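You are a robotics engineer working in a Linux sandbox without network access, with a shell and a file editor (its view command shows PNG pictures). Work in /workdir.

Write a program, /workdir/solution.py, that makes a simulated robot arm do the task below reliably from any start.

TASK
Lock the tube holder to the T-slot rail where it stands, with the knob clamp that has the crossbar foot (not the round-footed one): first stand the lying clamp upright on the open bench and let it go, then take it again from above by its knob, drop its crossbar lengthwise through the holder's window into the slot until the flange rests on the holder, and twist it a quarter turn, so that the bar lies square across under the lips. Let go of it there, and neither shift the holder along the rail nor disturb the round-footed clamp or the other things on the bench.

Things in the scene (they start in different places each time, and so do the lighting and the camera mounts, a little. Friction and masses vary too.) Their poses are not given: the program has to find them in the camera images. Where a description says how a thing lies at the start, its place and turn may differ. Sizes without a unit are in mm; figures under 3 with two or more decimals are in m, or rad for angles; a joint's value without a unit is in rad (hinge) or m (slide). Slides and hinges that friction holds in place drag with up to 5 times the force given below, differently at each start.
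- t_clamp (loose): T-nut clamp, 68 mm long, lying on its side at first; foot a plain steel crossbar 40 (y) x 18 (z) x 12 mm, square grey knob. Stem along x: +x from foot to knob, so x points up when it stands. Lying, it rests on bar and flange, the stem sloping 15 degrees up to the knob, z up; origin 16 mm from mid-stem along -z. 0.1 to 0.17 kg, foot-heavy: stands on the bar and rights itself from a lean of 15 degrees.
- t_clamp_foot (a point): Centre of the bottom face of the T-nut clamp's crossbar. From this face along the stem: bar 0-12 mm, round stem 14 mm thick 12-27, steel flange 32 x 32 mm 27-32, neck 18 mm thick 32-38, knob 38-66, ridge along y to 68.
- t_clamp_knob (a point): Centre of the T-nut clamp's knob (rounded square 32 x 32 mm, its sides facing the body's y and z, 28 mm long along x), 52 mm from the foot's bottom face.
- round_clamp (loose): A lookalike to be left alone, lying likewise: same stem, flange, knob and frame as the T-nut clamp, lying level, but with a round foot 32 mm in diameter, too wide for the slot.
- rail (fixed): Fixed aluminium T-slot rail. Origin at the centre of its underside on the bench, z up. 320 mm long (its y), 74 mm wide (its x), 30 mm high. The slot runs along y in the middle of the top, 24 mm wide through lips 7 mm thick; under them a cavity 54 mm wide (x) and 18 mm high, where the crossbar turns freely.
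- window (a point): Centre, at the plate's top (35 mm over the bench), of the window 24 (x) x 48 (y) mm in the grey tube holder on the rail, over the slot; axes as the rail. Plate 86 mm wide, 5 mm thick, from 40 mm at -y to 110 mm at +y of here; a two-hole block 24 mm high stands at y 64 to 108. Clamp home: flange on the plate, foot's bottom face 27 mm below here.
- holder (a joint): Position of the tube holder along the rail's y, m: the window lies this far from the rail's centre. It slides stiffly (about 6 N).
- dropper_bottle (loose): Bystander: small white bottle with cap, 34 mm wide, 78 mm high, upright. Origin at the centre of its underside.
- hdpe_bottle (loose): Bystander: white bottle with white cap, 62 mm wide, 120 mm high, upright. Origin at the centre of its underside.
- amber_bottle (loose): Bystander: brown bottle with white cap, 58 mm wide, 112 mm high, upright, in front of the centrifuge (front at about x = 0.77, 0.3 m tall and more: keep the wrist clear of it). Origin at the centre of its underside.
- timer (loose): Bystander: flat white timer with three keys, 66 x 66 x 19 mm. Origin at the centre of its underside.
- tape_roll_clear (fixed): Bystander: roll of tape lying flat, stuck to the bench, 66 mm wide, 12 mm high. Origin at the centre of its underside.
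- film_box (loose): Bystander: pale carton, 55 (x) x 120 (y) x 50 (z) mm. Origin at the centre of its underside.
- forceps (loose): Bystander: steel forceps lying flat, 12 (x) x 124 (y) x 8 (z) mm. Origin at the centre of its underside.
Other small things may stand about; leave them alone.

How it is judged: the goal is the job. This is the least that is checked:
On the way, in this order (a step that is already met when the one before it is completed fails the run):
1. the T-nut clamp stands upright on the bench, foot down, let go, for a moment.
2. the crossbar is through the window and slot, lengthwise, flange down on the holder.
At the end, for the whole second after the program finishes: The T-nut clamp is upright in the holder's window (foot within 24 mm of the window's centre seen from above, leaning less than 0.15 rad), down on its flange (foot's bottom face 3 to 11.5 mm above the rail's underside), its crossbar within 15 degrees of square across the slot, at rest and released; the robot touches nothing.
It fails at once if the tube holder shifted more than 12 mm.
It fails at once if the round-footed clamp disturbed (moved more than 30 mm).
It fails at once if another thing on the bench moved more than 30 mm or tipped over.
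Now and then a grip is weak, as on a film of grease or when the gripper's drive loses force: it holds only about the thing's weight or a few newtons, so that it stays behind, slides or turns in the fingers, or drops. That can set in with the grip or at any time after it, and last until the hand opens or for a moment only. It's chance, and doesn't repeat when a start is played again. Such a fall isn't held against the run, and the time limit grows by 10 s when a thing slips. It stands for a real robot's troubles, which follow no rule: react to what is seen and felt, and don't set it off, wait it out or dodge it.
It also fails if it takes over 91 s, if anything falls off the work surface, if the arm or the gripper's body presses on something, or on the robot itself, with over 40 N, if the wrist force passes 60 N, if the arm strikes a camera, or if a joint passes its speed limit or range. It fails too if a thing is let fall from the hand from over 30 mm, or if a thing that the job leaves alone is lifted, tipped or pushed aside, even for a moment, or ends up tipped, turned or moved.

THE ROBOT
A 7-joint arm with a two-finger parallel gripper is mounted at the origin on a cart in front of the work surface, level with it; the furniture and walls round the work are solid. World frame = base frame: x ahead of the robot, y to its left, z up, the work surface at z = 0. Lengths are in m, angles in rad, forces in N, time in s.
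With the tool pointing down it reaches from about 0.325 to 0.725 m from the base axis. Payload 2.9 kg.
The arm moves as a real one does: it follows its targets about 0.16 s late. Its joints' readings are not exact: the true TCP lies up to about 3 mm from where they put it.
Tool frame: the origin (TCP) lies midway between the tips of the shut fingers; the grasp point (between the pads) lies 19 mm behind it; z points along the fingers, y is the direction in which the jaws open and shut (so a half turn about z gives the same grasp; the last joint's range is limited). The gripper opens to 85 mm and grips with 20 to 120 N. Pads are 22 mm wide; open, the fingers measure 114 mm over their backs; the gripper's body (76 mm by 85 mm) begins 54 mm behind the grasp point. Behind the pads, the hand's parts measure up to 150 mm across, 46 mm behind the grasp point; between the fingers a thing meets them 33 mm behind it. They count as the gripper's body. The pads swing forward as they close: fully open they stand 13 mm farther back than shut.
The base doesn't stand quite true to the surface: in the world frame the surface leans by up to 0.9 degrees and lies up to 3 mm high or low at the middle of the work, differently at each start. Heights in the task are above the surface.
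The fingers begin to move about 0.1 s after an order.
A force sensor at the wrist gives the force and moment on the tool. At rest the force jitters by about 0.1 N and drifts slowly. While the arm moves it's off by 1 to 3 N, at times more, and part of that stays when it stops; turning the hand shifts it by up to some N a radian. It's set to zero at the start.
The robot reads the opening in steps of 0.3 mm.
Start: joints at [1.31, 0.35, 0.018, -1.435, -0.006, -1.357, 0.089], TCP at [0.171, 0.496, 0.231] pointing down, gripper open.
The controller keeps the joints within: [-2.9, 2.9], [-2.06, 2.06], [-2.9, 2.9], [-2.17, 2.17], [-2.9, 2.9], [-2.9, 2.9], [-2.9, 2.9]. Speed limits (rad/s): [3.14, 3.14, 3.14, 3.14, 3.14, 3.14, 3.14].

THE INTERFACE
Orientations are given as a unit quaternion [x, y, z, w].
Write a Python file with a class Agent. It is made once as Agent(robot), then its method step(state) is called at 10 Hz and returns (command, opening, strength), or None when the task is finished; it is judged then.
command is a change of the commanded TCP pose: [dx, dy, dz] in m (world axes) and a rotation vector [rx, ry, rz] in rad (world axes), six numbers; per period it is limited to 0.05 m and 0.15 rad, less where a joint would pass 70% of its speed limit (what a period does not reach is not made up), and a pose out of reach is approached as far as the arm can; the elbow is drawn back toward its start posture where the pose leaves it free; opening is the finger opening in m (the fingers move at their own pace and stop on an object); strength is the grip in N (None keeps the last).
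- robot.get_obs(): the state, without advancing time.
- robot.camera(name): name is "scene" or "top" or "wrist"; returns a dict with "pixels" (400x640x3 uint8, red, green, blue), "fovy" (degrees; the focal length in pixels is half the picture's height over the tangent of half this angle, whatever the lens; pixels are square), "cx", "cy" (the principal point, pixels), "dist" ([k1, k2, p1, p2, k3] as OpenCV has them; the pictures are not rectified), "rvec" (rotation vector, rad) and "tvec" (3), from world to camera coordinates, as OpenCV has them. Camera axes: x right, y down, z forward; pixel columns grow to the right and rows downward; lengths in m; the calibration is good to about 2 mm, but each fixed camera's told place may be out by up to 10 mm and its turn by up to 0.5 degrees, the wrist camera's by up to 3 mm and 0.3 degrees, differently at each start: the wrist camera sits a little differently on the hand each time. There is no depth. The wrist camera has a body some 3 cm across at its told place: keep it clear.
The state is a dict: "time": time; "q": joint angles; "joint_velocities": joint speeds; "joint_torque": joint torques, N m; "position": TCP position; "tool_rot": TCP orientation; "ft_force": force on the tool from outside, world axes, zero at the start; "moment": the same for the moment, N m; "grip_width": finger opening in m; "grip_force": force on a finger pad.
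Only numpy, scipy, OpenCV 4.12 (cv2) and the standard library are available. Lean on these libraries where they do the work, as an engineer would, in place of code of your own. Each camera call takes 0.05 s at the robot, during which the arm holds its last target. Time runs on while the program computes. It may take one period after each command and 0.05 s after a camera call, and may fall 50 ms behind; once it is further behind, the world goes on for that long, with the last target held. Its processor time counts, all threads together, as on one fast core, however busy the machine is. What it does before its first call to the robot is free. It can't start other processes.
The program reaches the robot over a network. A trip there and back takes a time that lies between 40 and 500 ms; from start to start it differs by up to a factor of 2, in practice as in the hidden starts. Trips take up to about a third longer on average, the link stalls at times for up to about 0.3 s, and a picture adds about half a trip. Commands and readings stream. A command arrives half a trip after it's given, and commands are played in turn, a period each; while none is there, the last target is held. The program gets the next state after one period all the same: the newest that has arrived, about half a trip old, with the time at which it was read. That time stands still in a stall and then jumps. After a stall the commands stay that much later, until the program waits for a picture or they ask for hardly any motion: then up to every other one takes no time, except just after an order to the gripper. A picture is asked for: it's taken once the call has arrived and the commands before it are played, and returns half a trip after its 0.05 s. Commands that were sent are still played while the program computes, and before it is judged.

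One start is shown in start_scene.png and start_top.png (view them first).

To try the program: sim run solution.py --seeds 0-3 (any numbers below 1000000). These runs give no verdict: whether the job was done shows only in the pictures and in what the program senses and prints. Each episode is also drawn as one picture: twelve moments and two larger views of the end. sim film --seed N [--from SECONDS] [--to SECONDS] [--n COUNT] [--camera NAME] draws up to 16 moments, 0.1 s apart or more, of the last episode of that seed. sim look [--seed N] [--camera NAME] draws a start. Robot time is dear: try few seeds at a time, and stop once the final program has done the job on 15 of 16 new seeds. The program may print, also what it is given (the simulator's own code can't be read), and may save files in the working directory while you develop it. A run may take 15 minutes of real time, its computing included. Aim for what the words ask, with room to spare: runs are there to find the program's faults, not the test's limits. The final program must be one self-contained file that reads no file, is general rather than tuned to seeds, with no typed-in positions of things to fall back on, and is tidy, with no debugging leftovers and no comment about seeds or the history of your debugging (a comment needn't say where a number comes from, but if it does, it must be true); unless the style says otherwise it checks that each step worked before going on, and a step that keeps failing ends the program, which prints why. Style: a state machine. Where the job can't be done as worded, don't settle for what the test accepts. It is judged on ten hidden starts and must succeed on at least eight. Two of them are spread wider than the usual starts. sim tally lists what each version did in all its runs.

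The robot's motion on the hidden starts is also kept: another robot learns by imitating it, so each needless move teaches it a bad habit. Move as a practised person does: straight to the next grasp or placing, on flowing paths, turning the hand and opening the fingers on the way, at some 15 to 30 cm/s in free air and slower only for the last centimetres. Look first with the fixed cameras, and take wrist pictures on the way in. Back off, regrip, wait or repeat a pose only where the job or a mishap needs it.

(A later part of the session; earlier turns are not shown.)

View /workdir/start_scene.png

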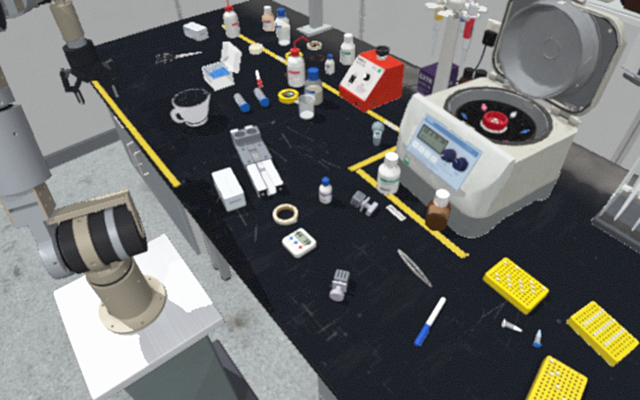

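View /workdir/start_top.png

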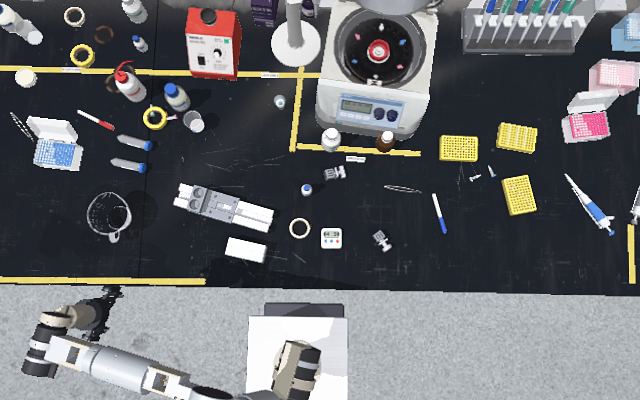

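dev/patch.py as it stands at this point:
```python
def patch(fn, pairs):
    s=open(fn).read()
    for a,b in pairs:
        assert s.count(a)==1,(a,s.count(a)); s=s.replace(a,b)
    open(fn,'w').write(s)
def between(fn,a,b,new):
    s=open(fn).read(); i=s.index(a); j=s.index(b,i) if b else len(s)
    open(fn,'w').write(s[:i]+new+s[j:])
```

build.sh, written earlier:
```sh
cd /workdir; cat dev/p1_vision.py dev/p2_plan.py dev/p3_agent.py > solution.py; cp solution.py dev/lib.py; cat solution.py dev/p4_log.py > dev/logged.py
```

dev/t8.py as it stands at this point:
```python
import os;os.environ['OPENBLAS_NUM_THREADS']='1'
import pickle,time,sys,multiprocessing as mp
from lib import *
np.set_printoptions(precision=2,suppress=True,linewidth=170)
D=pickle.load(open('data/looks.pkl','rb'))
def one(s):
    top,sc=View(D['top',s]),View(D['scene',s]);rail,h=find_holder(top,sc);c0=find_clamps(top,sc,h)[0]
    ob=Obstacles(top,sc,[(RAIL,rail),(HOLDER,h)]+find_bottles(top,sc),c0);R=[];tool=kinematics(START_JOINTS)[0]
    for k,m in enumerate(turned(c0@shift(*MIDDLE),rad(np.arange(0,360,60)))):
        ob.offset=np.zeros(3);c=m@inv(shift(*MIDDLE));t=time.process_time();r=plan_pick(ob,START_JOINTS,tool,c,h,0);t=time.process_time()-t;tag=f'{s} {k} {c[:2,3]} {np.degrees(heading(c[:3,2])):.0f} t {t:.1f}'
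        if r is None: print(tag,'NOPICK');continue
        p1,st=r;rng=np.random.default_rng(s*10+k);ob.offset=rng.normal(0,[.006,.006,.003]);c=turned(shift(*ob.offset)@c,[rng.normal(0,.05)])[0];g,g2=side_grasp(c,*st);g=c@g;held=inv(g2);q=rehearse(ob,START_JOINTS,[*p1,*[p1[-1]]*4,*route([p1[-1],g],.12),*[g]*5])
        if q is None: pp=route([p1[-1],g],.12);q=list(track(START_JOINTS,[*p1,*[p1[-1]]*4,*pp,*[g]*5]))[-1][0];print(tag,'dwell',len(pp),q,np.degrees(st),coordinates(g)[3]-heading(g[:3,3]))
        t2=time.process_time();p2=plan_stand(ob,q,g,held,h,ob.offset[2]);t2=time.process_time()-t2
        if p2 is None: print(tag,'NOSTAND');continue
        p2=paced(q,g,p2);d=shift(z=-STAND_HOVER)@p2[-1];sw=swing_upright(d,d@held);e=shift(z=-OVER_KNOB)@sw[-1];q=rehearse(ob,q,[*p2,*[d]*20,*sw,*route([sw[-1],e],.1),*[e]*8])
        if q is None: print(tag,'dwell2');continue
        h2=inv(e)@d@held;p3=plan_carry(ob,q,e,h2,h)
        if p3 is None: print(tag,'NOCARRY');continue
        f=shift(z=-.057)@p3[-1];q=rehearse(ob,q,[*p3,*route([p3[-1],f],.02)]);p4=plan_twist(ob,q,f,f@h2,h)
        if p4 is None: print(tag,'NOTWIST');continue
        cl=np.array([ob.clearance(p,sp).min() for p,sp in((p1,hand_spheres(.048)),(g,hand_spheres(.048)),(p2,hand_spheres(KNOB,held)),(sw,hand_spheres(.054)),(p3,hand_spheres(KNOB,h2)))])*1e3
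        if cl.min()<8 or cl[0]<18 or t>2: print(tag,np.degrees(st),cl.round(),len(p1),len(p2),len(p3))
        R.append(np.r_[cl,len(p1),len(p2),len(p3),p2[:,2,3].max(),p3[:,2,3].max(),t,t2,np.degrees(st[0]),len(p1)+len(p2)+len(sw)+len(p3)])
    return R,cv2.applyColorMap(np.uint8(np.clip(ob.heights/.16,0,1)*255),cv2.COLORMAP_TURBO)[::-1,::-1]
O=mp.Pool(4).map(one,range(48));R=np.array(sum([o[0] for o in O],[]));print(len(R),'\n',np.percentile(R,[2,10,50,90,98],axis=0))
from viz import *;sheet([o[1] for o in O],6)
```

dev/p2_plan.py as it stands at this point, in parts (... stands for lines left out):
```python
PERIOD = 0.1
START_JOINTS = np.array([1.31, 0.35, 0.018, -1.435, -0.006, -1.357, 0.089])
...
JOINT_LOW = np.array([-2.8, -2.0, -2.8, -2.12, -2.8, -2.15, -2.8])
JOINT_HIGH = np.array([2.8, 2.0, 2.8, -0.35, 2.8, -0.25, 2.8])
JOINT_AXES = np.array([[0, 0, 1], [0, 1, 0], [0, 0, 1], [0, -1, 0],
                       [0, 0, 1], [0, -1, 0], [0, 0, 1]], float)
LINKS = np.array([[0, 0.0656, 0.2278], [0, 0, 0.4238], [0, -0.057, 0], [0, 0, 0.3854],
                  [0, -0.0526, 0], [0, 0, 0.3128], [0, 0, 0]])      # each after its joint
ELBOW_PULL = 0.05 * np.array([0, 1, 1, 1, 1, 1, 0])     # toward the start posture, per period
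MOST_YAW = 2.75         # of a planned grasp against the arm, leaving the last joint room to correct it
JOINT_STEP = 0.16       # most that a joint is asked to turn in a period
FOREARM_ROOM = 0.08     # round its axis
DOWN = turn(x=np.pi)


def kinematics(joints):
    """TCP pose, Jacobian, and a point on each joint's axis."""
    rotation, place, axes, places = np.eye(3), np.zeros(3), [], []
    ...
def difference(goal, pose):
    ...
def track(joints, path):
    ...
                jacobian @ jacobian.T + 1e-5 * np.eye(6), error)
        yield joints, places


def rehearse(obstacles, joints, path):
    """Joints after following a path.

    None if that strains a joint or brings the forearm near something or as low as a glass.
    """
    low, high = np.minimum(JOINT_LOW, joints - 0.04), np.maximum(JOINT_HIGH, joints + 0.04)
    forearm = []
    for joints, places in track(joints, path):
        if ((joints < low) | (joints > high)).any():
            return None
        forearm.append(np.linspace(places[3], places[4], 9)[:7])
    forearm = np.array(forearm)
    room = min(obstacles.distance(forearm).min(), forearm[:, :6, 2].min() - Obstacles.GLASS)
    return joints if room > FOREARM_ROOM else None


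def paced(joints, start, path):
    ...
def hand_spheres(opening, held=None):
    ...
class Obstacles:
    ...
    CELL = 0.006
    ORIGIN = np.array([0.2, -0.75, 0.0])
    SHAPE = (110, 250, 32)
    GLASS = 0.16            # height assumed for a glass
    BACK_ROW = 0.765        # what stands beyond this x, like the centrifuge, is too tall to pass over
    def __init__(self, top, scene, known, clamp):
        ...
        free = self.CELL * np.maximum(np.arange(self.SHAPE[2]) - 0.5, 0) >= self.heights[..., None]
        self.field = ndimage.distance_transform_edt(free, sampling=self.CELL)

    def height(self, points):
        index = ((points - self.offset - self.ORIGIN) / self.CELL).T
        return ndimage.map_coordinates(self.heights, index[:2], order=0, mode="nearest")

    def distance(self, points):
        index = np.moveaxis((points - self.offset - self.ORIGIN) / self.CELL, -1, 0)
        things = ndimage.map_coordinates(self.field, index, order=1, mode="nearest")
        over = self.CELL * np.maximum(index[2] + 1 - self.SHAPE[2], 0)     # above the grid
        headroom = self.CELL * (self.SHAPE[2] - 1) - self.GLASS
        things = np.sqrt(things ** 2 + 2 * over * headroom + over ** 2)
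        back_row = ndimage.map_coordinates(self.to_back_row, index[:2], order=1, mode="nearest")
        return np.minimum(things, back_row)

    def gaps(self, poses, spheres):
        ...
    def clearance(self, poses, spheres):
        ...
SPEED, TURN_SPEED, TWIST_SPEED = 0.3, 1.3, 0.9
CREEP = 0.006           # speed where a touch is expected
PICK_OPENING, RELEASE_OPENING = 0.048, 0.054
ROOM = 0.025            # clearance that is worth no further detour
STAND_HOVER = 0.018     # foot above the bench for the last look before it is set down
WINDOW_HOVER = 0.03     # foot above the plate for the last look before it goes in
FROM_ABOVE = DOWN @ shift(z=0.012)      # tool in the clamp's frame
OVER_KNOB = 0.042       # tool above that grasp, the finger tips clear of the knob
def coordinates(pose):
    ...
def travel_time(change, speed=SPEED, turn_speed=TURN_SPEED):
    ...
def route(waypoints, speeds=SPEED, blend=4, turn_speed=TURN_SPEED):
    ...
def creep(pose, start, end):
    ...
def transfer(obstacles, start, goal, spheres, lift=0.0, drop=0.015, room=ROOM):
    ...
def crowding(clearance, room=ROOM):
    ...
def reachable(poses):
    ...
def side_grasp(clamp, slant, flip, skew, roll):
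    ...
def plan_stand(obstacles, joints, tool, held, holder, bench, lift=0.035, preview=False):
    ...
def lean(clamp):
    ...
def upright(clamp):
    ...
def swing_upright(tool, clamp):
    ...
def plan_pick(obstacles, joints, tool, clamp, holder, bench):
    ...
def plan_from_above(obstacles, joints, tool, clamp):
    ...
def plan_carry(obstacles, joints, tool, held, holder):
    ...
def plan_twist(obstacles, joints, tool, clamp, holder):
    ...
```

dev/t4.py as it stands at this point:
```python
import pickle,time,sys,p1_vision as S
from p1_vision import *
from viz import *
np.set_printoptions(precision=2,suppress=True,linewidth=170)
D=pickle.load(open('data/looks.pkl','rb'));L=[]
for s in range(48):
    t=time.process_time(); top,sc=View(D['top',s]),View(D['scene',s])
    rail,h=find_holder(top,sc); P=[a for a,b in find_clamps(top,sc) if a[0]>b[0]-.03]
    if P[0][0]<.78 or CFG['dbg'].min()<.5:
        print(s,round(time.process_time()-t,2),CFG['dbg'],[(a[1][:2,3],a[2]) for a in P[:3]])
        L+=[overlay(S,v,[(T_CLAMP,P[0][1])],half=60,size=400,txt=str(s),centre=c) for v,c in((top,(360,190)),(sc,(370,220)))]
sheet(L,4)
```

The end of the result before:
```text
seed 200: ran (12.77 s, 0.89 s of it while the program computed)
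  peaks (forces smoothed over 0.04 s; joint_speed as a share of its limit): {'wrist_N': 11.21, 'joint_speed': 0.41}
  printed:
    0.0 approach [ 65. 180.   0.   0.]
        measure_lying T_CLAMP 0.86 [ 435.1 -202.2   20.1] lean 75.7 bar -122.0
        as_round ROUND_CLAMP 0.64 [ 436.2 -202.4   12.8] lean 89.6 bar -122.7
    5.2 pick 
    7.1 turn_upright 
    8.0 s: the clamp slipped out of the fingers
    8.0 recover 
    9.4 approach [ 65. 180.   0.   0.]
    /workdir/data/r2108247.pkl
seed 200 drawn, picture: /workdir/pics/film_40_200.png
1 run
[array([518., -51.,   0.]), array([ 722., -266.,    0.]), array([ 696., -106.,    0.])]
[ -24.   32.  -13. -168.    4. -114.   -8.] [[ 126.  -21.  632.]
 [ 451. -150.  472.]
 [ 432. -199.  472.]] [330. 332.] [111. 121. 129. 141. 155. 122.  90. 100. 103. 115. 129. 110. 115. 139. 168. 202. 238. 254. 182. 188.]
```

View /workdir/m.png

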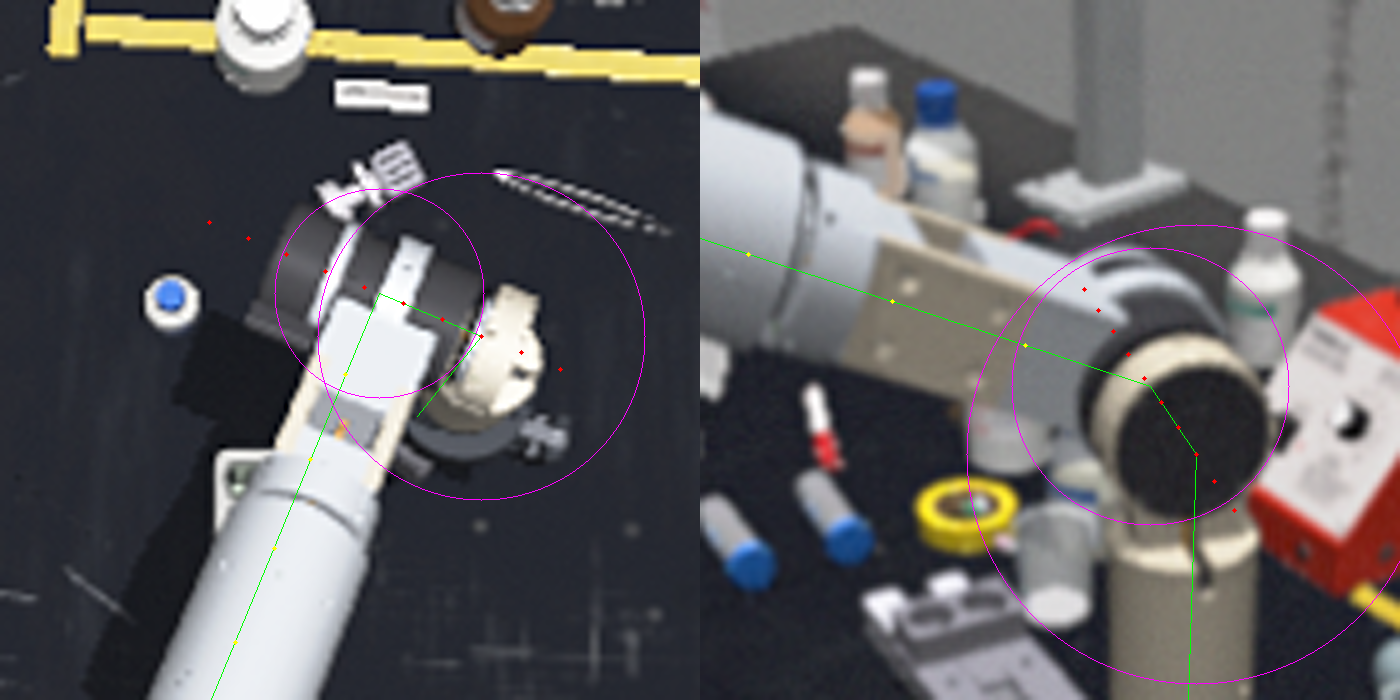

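```bash
cd /workdir && python3 - <<'E'
import sys; sys.path.insert(0,'dev')
from patch import *
patch('dev/t8.py',[
("        cl=np.array(","""        PL=np.array([p for _,p in track(START_JOINTS,[*p1,*[p1[-1]]*4,*route([p1[-1],g],.12),*[g]*5,*p2,*[d]*20,*sw,*route([sw[-1],e],.1),*[e]*8,*p3,*route([p3[-1],f],.02),*p4])])
        H=np.linspace(PL[:,5],PL[:,5]+1.9*(PL[:,4]-PL[:,5]),4);hd=ob.distance(H);i=np.unravel_index(hd.argmin(),hd.shape)
        if hd.min()<.06: print(tag,'housing',hd.min().round(3),H[i])
        cl=np.array("""),
("len(sw)+len(p3)])","len(sw)+len(p3),hd.min()*1e3,H[...,2].min()*1e3])"),
])
E
python3 dev/t8.py | grep -v '\] [0-9]* [0-9]* [0-9]*$'; python3 - <<'E'
import sys; sys.path.insert(0,'/workdir/dev')
from patch import *
patch('dev/p2_plan.py',[
("FOREARM_ROOM = 0.08     # round its axis","FOREARM_ROOM, WRIST_ROOM = 0.08, 0.07       # round their axes"),
("""    None if that strains a joint or brings the forearm near something or as low as a glass.
""","""    None if that strains a joint, brings the forearm as low as a glass, or brings it or the
    wrist's housing, which juts out to one side, near something.
"""),
("    forearm = []\n","    forearm, housing = [], []\n"),
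("9)[:7])\n","9)[:7])\n        housing.append([places[4], 2 * places[4] - places[5]])\n"),
("    return joints if room > FOREARM_ROOM else None\n","""    clear = room > FOREARM_ROOM and obstacles.distance(np.array(housing), back_row=False).min() > WRIST_ROOM
    return joints if clear else None
"""),
("def distance(self, points):","def distance(self, points, back_row=True):"),
("""        back_row = ndimage.map_coordinates(self.to_back_row, index[:2], order=1, mode="nearest")
        return np.minimum(things, back_row)
""","""        behind = ndimage.map_coordinates(self.to_back_row, index[:2], order=1, mode="nearest")
        return np.minimum(things, behind) if back_row else things
"""),
])
E
sh dev/build.sh; echo ------; python3 dev/t8.py
```

```text
7 3 [ 0.43 -0.19] 180 t 0.1 housing 0.059 [ 0.67 -0.13  0.15]
8 0 [ 0.55 -0.19] -50 t 0.1 housing 0.043 [0.46 0.38 0.2 ]
33 0 [ 0.67 -0.18] -134 t 0.4 NOPICK
34 4 [ 0.47 -0.15] -166 t 0.1 housing 0.025 [ 0.67 -0.12  0.14]
45 5 [ 0.57 -0.07] -130 t 0.5 housing 0.054 [0.37 0.23 0.11]
11 2 [ 0.52 -0.32] -70 t 0.1 housing 0.057 [ 0.55 -0.08  0.13]
15 0 [ 0.68 -0.16] -60 t 0.2 housing 0.029 [ 0.71 -0.05  0.15]
43 5 [ 0.42 -0.21] 164 t 0.1 housing 0.056 [ 0.66 -0.13  0.16]
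44 2 [ 0.65 -0.23] -146 t 0.5 housing 0.059 [0.35 0.18 0.11]
287 
 [[ 18.63   9.67   9.54  14.8   16.93  30.    18.    16.     0.07   0.1    0.11   0.08  45.    80.    58.28 125.08]
 [ 30.93  14.81  14.88  28.11  19.05  32.    18.    19.     0.07   0.12   0.12   0.09  50.    85.    80.77 132.74]
 [ 40.95  26.85  26.87  37.28  22.87  36.    20.    27.     0.07   0.14   0.13   0.1   55.    95.   122.48 202.75]
 [ 47.42  58.07  42.34  50.76  25.79  41.    28.    32.     0.08   0.16   0.15   0.14  70.   106.4  162.05 247.22]
 [ 54.76  60.2   54.77  66.95  28.06  45.    38.28  36.     0.14   0.2    0.23   0.19  75.   121.   179.71 252.36]]
------
15 1 [ 0.69 -0.14] 0 t 0.1 [ 75.   0. -12.   6.] [10. 10. 15. 36. 26.] 35 30 31
5 4 [ 0.59 -0.3 ] 40 t 0.1 [ 60.   0. -12.   0.] [17. 11. 16. 49. 19.] 39 21 26
33 0 [ 0.67 -0.18] -134 t 0.4 NOPICK
33 2 [ 0.7  -0.17] -14 t 0.1 [ 75.   0. -12.   3.] [10.  2.  6. 36. 24.] 37 38 36
33 5 [ 0.66 -0.16] 166 t 0.3 [ 65. 180.  12.   6.] [34.  7.  7. 16. 19.] 38 32 22
32 2 [ 0.57 -0.03] 176 t 0.2 [ 65. 180.  12.   0.] [39.  7.  9. 15. 24.] 29 25 17
32 4 [ 0.59 -0.05] -64 t 0.1 [ 50. 180.  12.   0.] [13.  9.  9. 37. 21.] 33 18 27
44 4 [ 0.68 -0.23] -26 t 0.1 [ 75.   0. -12.   0.] [ 8.  9.  9. 35. 25.] 39 29 32
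287 
 [[ 18.63   9.32   9.54  14.8   16.93  30.    18.    16.     0.07   0.1    0.12   0.09  45.    80.    72.08 126.41]
 [ 30.93  14.81  14.88  28.08  19.05  32.    18.    19.     0.07   0.1    0.12   0.09  50.    84.6   84.9  132.74]
 [ 40.95  26.85  26.87  37.25  22.87  36.    20.    27.     0.07   0.14   0.14   0.1   55.    95.   122.54 202.75]
 [ 47.42  58.07  42.34  50.76  25.76  41.    28.    32.     0.09   0.16   0.16   0.16  70.   107.4  162.05 247.22]
 [ 54.76  60.2   54.77  66.95  28.06  45.    38.28  36.     0.14   0.2    0.24   0.26  75.   121.   179.71 252.36]]
```

```bash
cd /workdir && cat > dev/t12.py <<'E'
import os;os.environ['OPENBLAS_NUM_THREADS']='1'
import pickle,multiprocessing as mp
from lib import *
D=pickle.load(open('data/looks.pkl','rb'))
def one(s):
    top,sc=View(D['top',s]),View(D['scene',s]);rail,h=find_holder(top,sc);c0=find_clamps(top,sc,h)[0]
    ob=Obstacles(top,sc,[(RAIL,rail),(HOLDER,h)]+find_bottles(top,sc),c0)
    G=grid(np.linspace(.62,.26,160),np.linspace(.52,.07,200),[0.03]).reshape(160,200,3)
    im=cv2.remap(top.colour[...,::-1].copy(),top.project(G).astype(np.float32),None,1);H=ob.height(G.reshape(-1,3)).reshape(160,200)
    for t,col in((.001,(0,255,0)),(.11,(0,0,255))): cv2.drawContours(im,cv2.findContours(np.uint8(H>t),cv2.RETR_EXTERNAL,1)[0],-1,col)
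    return cv2.putText(im,str(s),(3,12),0,.4,(0,255,255))
O=mp.Pool(4).map(one,range(48));cv2.imwrite('m.png',np.vstack([np.hstack(O[i:i+8]) for i in range(0,48,8)]))
E
python3 dev/t12.py
```

View /workdir/m.png

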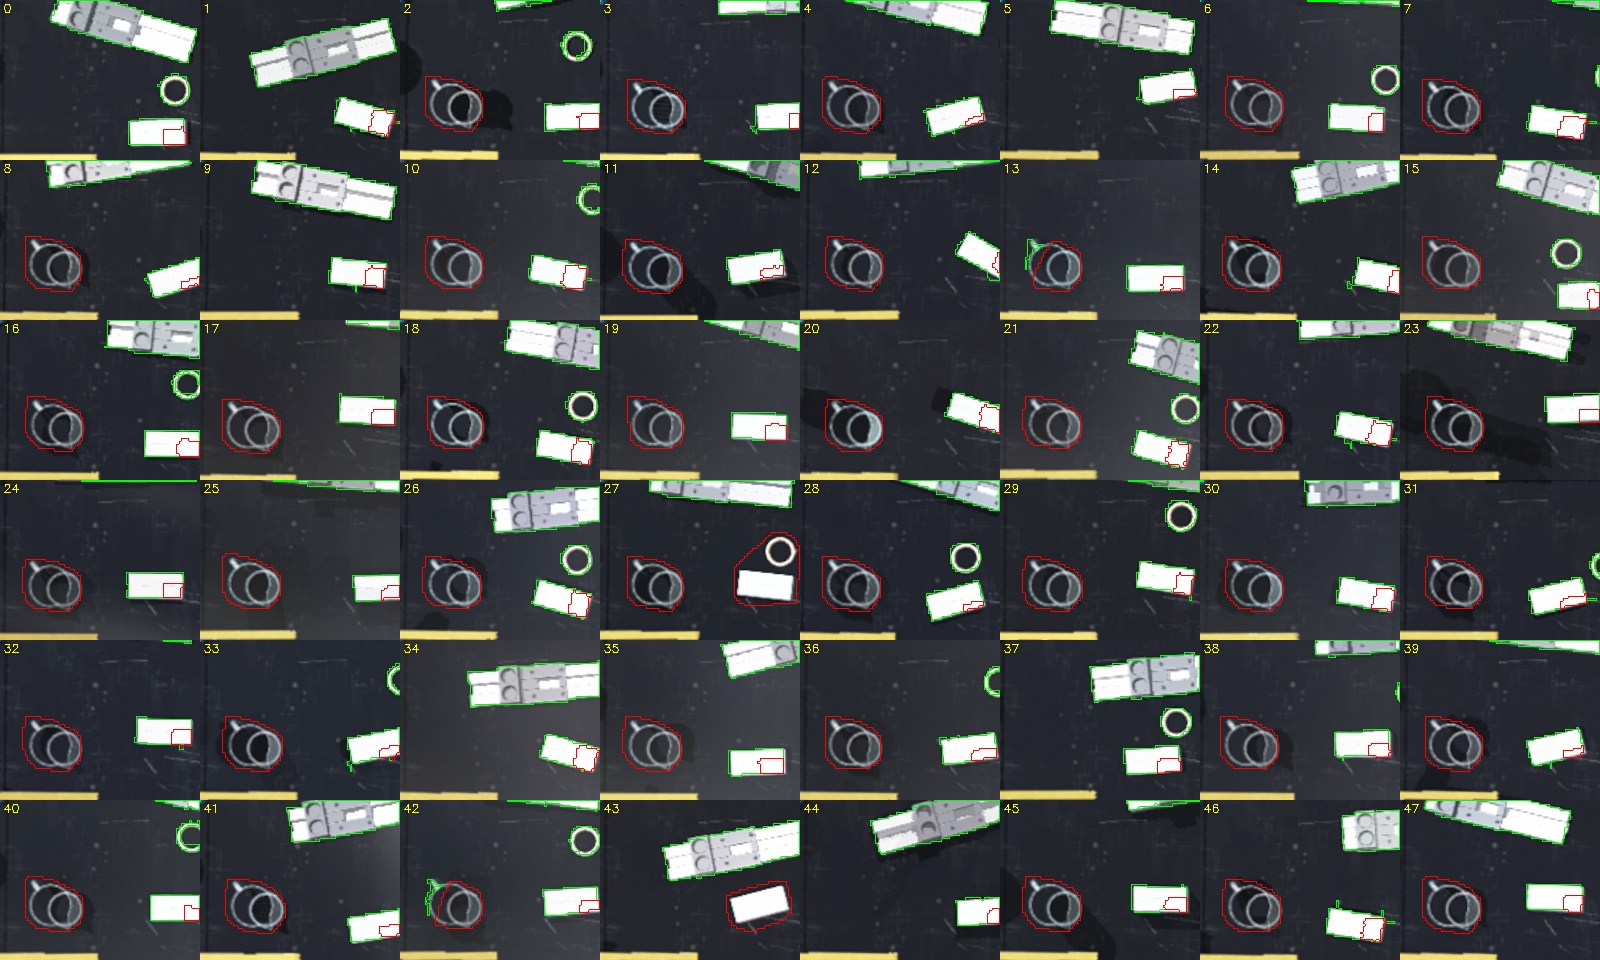

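```bash
cd /workdir && mv data/r*.pkl data/old/; awk 'length>110{print FNR": "length}' solution.py; md5sum solution.py; sim run solution.py --seeds 200,300,301,302,303 | grep -v -e drawn -e printed:; sim tally | tail -1
```

```text
0dc8a5a2c96fefe35c61cde123d54e6e  solution.py
seed 200: ran (28.03 s, 0.63 s of it while the program computed)
  peaks (forces smoothed over 0.04 s; joint_speed as a share of its limit): {'wrist_N': 21.51, 'joint_speed': 0.42}
    Locked: the crossbar is 1.0 degrees from square
seed 300: ran (24.22 s, 0.61 s of it while the program computed)
  peaks (forces smoothed over 0.04 s; joint_speed as a share of its limit): {'wrist_N': 14.8, 'joint_speed': 0.37}
    Locked: the crossbar is 1.0 degrees from square
seed 301: ran (26.87 s, 0.69 s of it while the program computed)
  peaks (forces smoothed over 0.04 s; joint_speed as a share of its limit): {'wrist_N': 13.33, 'joint_speed': 0.54}
    Locked: the crossbar is 0.1 degrees from square
seed 302: ran (25.82 s, 0.68 s of it while the program computed)
  peaks (forces smoothed over 0.04 s; joint_speed as a share of its limit): {'wrist_N': 11.7, 'joint_speed': 0.47}
    Locked: the crossbar is 1.0 degrees from square
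seed 303: ran (26.92 s, 0.57 s of it while the program computed)
  peaks (forces smoothed over 0.04 s; joint_speed as a share of its limit): {'wrist_N': 17.12, 'joint_speed': 0.5}
    Locked: the crossbar is 0.5 degrees from square
5 run
version 25, solution.py as it stands: 5 runs, on seeds 200,300-303; peak wrist force 22 N, highest fall 0 mm, largest shift of a thing to be left alone 0 mm
```

```bash
cd /workdir && sim run solution.py --seeds 304-307 | grep -v -e drawn -e printed:; sim tally | tail -1; cat > dev/ends.py <<'E'
import cv2,glob,os,sys,numpy as np
T=[]
for s in sys.argv[1:]:
    im=cv2.imread(max(glob.glob(f'pics/film_*_{s}.png'),key=os.path.getmtime))[675:]
    T.append(cv2.putText(cv2.resize(im,None,fx=2/3,fy=2/3,interpolation=3),s,(5,40),0,.7,(0,255,0),2))
cv2.imwrite('m.png',np.vstack([np.hstack(T[i:i+2]) for i in range(0,len(T),2)]))
E
python3 dev/ends.py $(seq 300 307)
```

View /workdir/m.png

```text
seed 304: ran (26.97 s, 0.71 s of it while the program computed)
  peaks (forces smoothed over 0.04 s; joint_speed as a share of its limit): {'wrist_N': 13.33, 'joint_speed': 0.49}
    Locked: the crossbar is 0.5 degrees from square
seed 305: ran (27.29 s, 1.07 s of it while the program computed)
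  peaks (forces smoothed over 0.04 s; joint_speed as a share of its limit): {'wrist_N': 15.88, 'joint_speed': 0.37}
    Locked: the crossbar is 0.7 degrees from square
seed 306: ran (27.08 s, 0.69 s of it while the program computed)
  peaks (forces smoothed over 0.04 s; joint_speed as a share of its limit): {'wrist_N': 14.4, 'joint_speed': 0.47}
    Locked: the crossbar is 0.7 degrees from square
seed 307: ran (26.97 s, 0.61 s of it while the program computed)
  peaks (forces smoothed over 0.04 s; joint_speed as a share of its limit): {'wrist_N': 13.42, 'joint_speed': 0.56}
    Locked: the crossbar is 1.1 degrees from square
4 run
version 25, solution.py as it stands: 9 runs, on seeds 200,300-307; peak wrist force 22 N, highest fall 0 mm, largest shift of a thing to be left alone 0 mm
```

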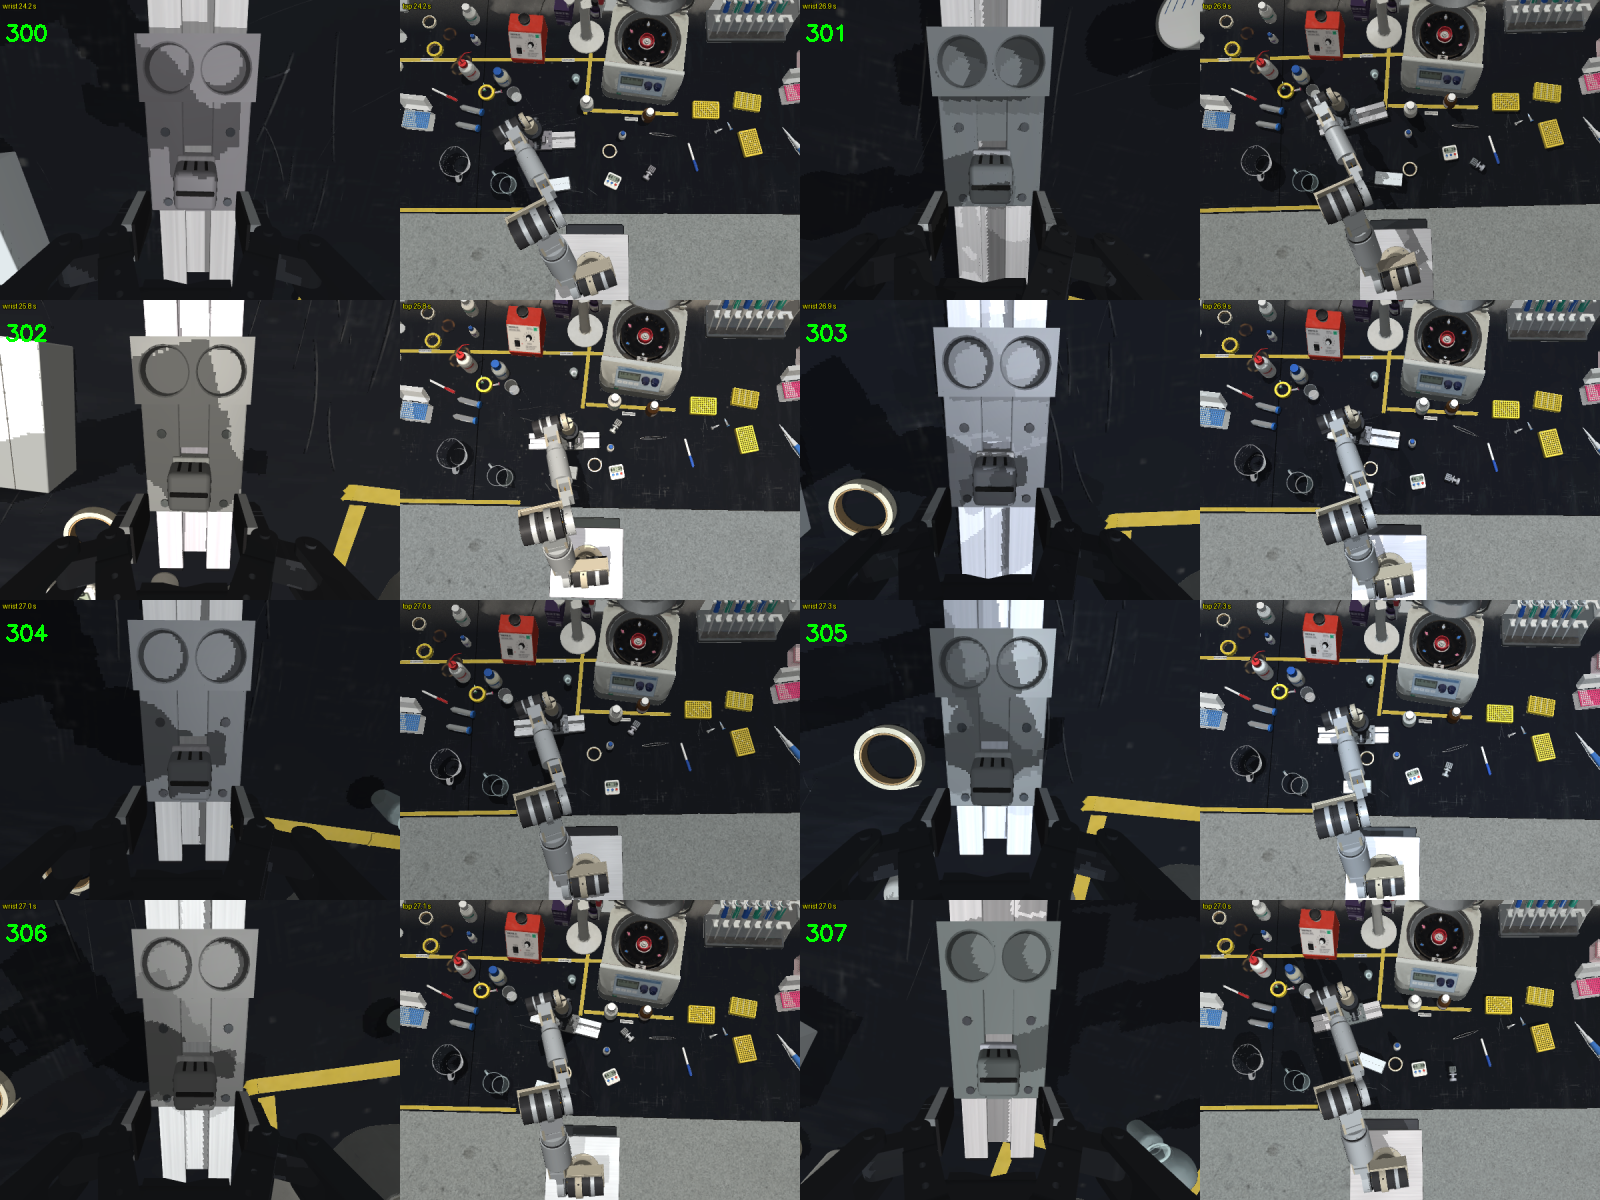

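```bash
cd /workdir && sim run solution.py --seeds 308-311 | grep -v -e drawn -e printed:; sim tally | tail -1
```

```text
seed 308: ran (26.55 s, 0.65 s of it while the program computed)
  peaks (forces smoothed over 0.04 s; joint_speed as a share of its limit): {'wrist_N': 11.77, 'joint_speed': 0.48}
    Locked: the crossbar is 0.3 degrees from square
seed 309: ran (25.23 s, 0.67 s of it while the program computed)
  peaks (forces smoothed over 0.04 s; joint_speed as a share of its limit): {'wrist_N': 12.78, 'joint_speed': 0.42}
    Locked: the crossbar is 1.3 degrees from square
seed 310: ran (27.03 s, 0.7 s of it while the program computed)
  peaks (forces smoothed over 0.04 s; joint_speed as a share of its limit): {'wrist_N': 13.04, 'joint_speed': 0.49}
    Locked: the crossbar is 0.2 degrees from square
seed 311: ran (26.72 s, 0.83 s of it while the program computed)
  peaks (forces smoothed over 0.04 s; joint_speed as a share of its limit): {'wrist_N': 15.65, 'joint_speed': 0.35}
    Locked: the crossbar is 0.4 degrees from square
4 run
version 25, solution.py as it stands: 13 runs, on seeds 200,300-311; peak wrist force 22 N, highest fall 0 mm, largest shift of a thing to be left alone 0 mm
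```

```bash
cd /workdir && sim run solution.py --seeds 312-315 | grep -v -e drawn -e printed:; sim tally; python3 dev/ends.py $(seq 308 315); md5sum solution.py
```

View /workdir/m.png

```text
seed 312: ran (31.27 s, 0.74 s of it while the program computed)
  peaks (forces smoothed over 0.04 s; joint_speed as a share of its limit): {'wrist_N': 13.71, 'joint_speed': 0.35}
    14.9 s: the clamp slipped out of the fingers
    Locked: the crossbar is 0.8 degrees from square
seed 313: ran (25.25 s, 0.66 s of it while the program computed)
  peaks (forces smoothed over 0.04 s; joint_speed as a share of its limit): {'wrist_N': 12.96, 'joint_speed': 0.5}
    Locked: the crossbar is 0.3 degrees from square
seed 314: ran (26.52 s, 0.63 s of it while the program computed)
  peaks (forces smoothed over 0.04 s; joint_speed as a share of its limit): {'wrist_N': 12.93, 'joint_speed': 0.34}
    Locked: the crossbar is 0.6 degrees from square
seed 315: ran (32.53 s, 0.8 s of it while the program computed)
  peaks (forces smoothed over 0.04 s; joint_speed as a share of its limit): {'wrist_N': 13.67, 'joint_speed': 0.43}
    7.6 s: the clamp slipped out of the fingers
    Locked: the crossbar is 0.7 degrees from square
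4 run
versions 1-13: 22 runs
version 14, dev/faulty.py: 1 runs, on seeds 7; peak wrist force 14 N, highest fall 0 mm, largest shift of a thing to be left alone 0 mm
version 15, dev/faulty.py: 1 runs, on seeds 5; peak wrist force 12 N, highest fall 9 mm, largest shift of a thing to be left alone 0 mm
version 16, dev/faulty.py: 1 runs, on seeds 9; peak wrist force 9 N, highest fall 0 mm, largest shift of a thing to be left alone 0 mm
version 17, dev/faulty.py: 1 runs, on seeds 7; peak wrist force 60 N, highest fall 31 mm, largest shift of a thing to be left alone 0 mm
version 18, dev/faulty.py: 1 runs, on seeds 7; peak wrist force 13 N, highest fall 28 mm, largest shift of a thing to be left alone 0 mm
version 19, dev/faulty.py: 1 runs, on seeds 13; peak wrist force 14 N, highest fall 57 mm, largest shift of a thing to be left alone 0 mm
version 20, dev/faulty.py: 1 runs, on seeds 11; peak wrist force 19 N, highest fall 0 mm, largest shift of a thing to be left alone 0 mm
version 21, solution.py: 4 runs, on seeds 100-103; peak wrist force 17 N, highest fall 0 mm, largest shift of a thing to be left alone 0 mm
version 22, dev/logged.py: 1 runs, on seeds 102; peak wrist force 11 N, highest fall 0 mm, largest shift of a thing to be left alone 0 mm
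version 23, solution.py: 5 runs, on seeds 102,200-203; peak wrist force 22 N, highest fall 0 mm, largest shift of a thing to be left alone 4 mm
version 24, dev/faulty.py: 1 runs, on seeds 200; peak wrist force 11 N, highest fall 0 mm, largest shift of a thing to be left alone 0 mm
version 25, solution.py as it stands: 17 runs, on seeds 200,300-315; peak wrist force 22 N, highest fall 0 mm, largest shift of a thing to be left alone 0 mm
0dc8a5a2c96fefe35c61cde123d54e6e  solution.py
```

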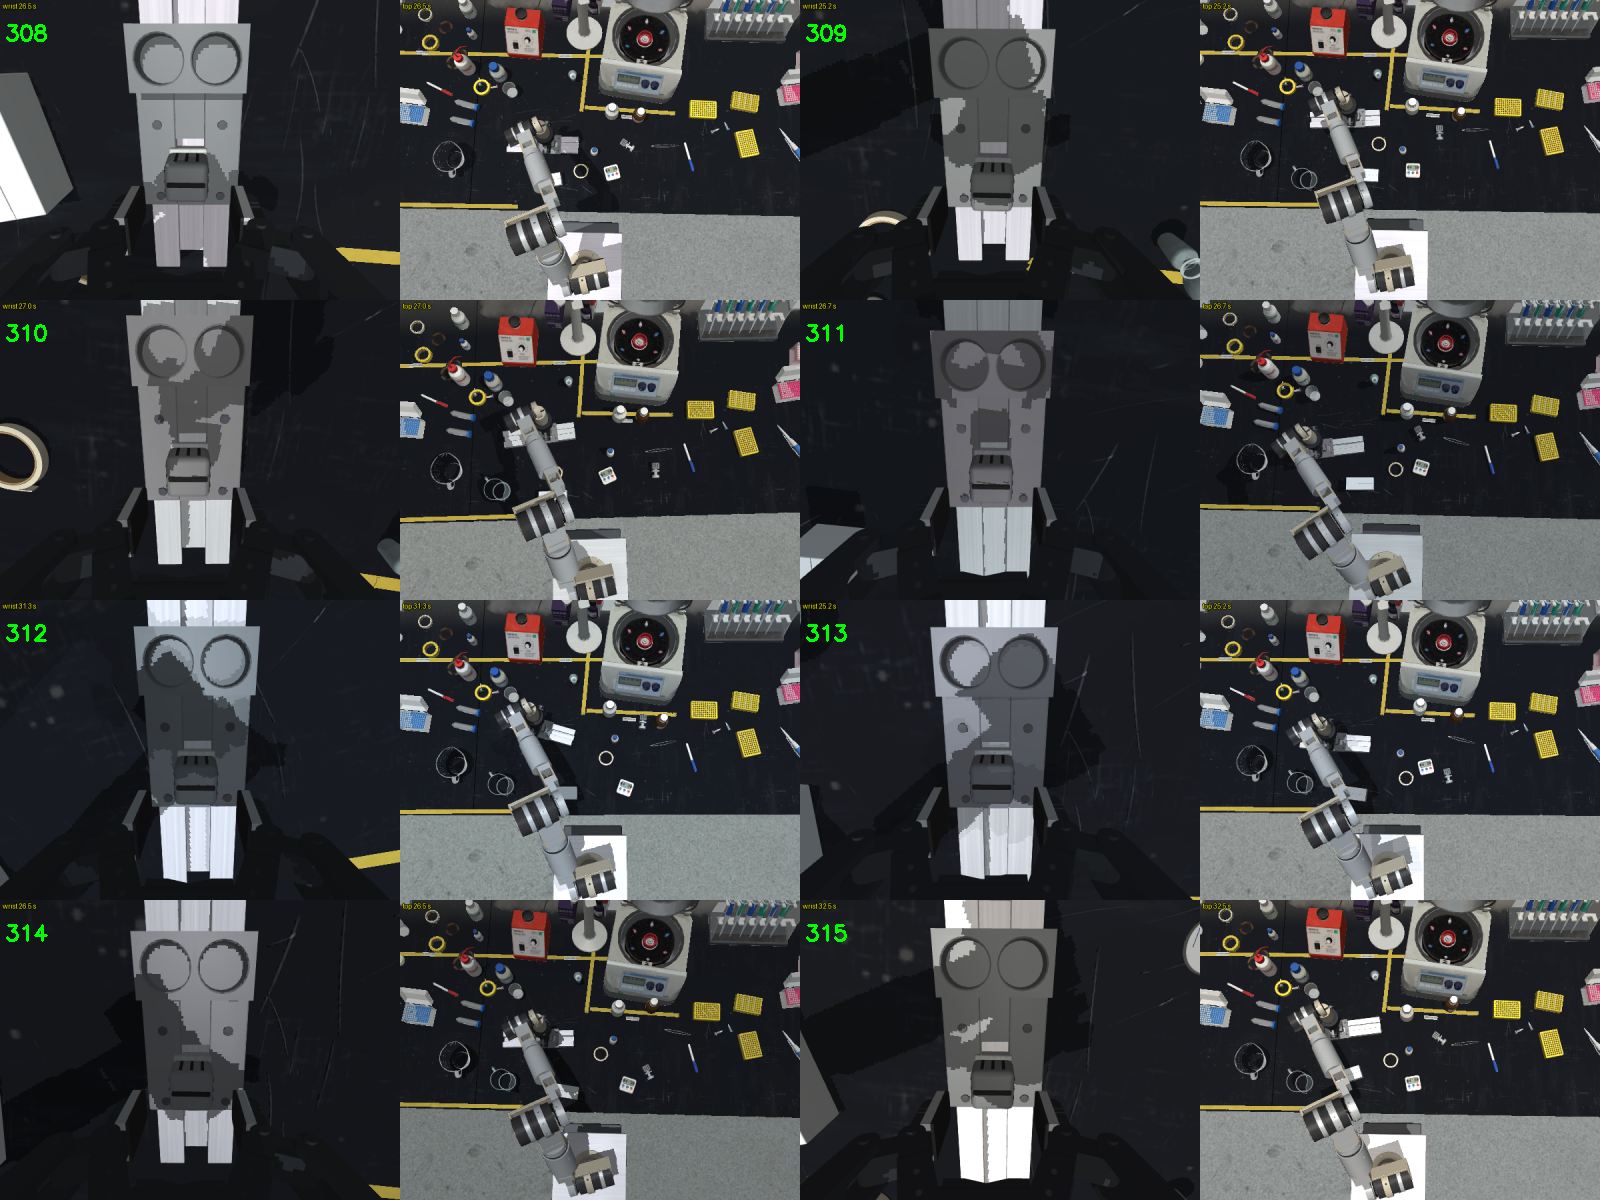

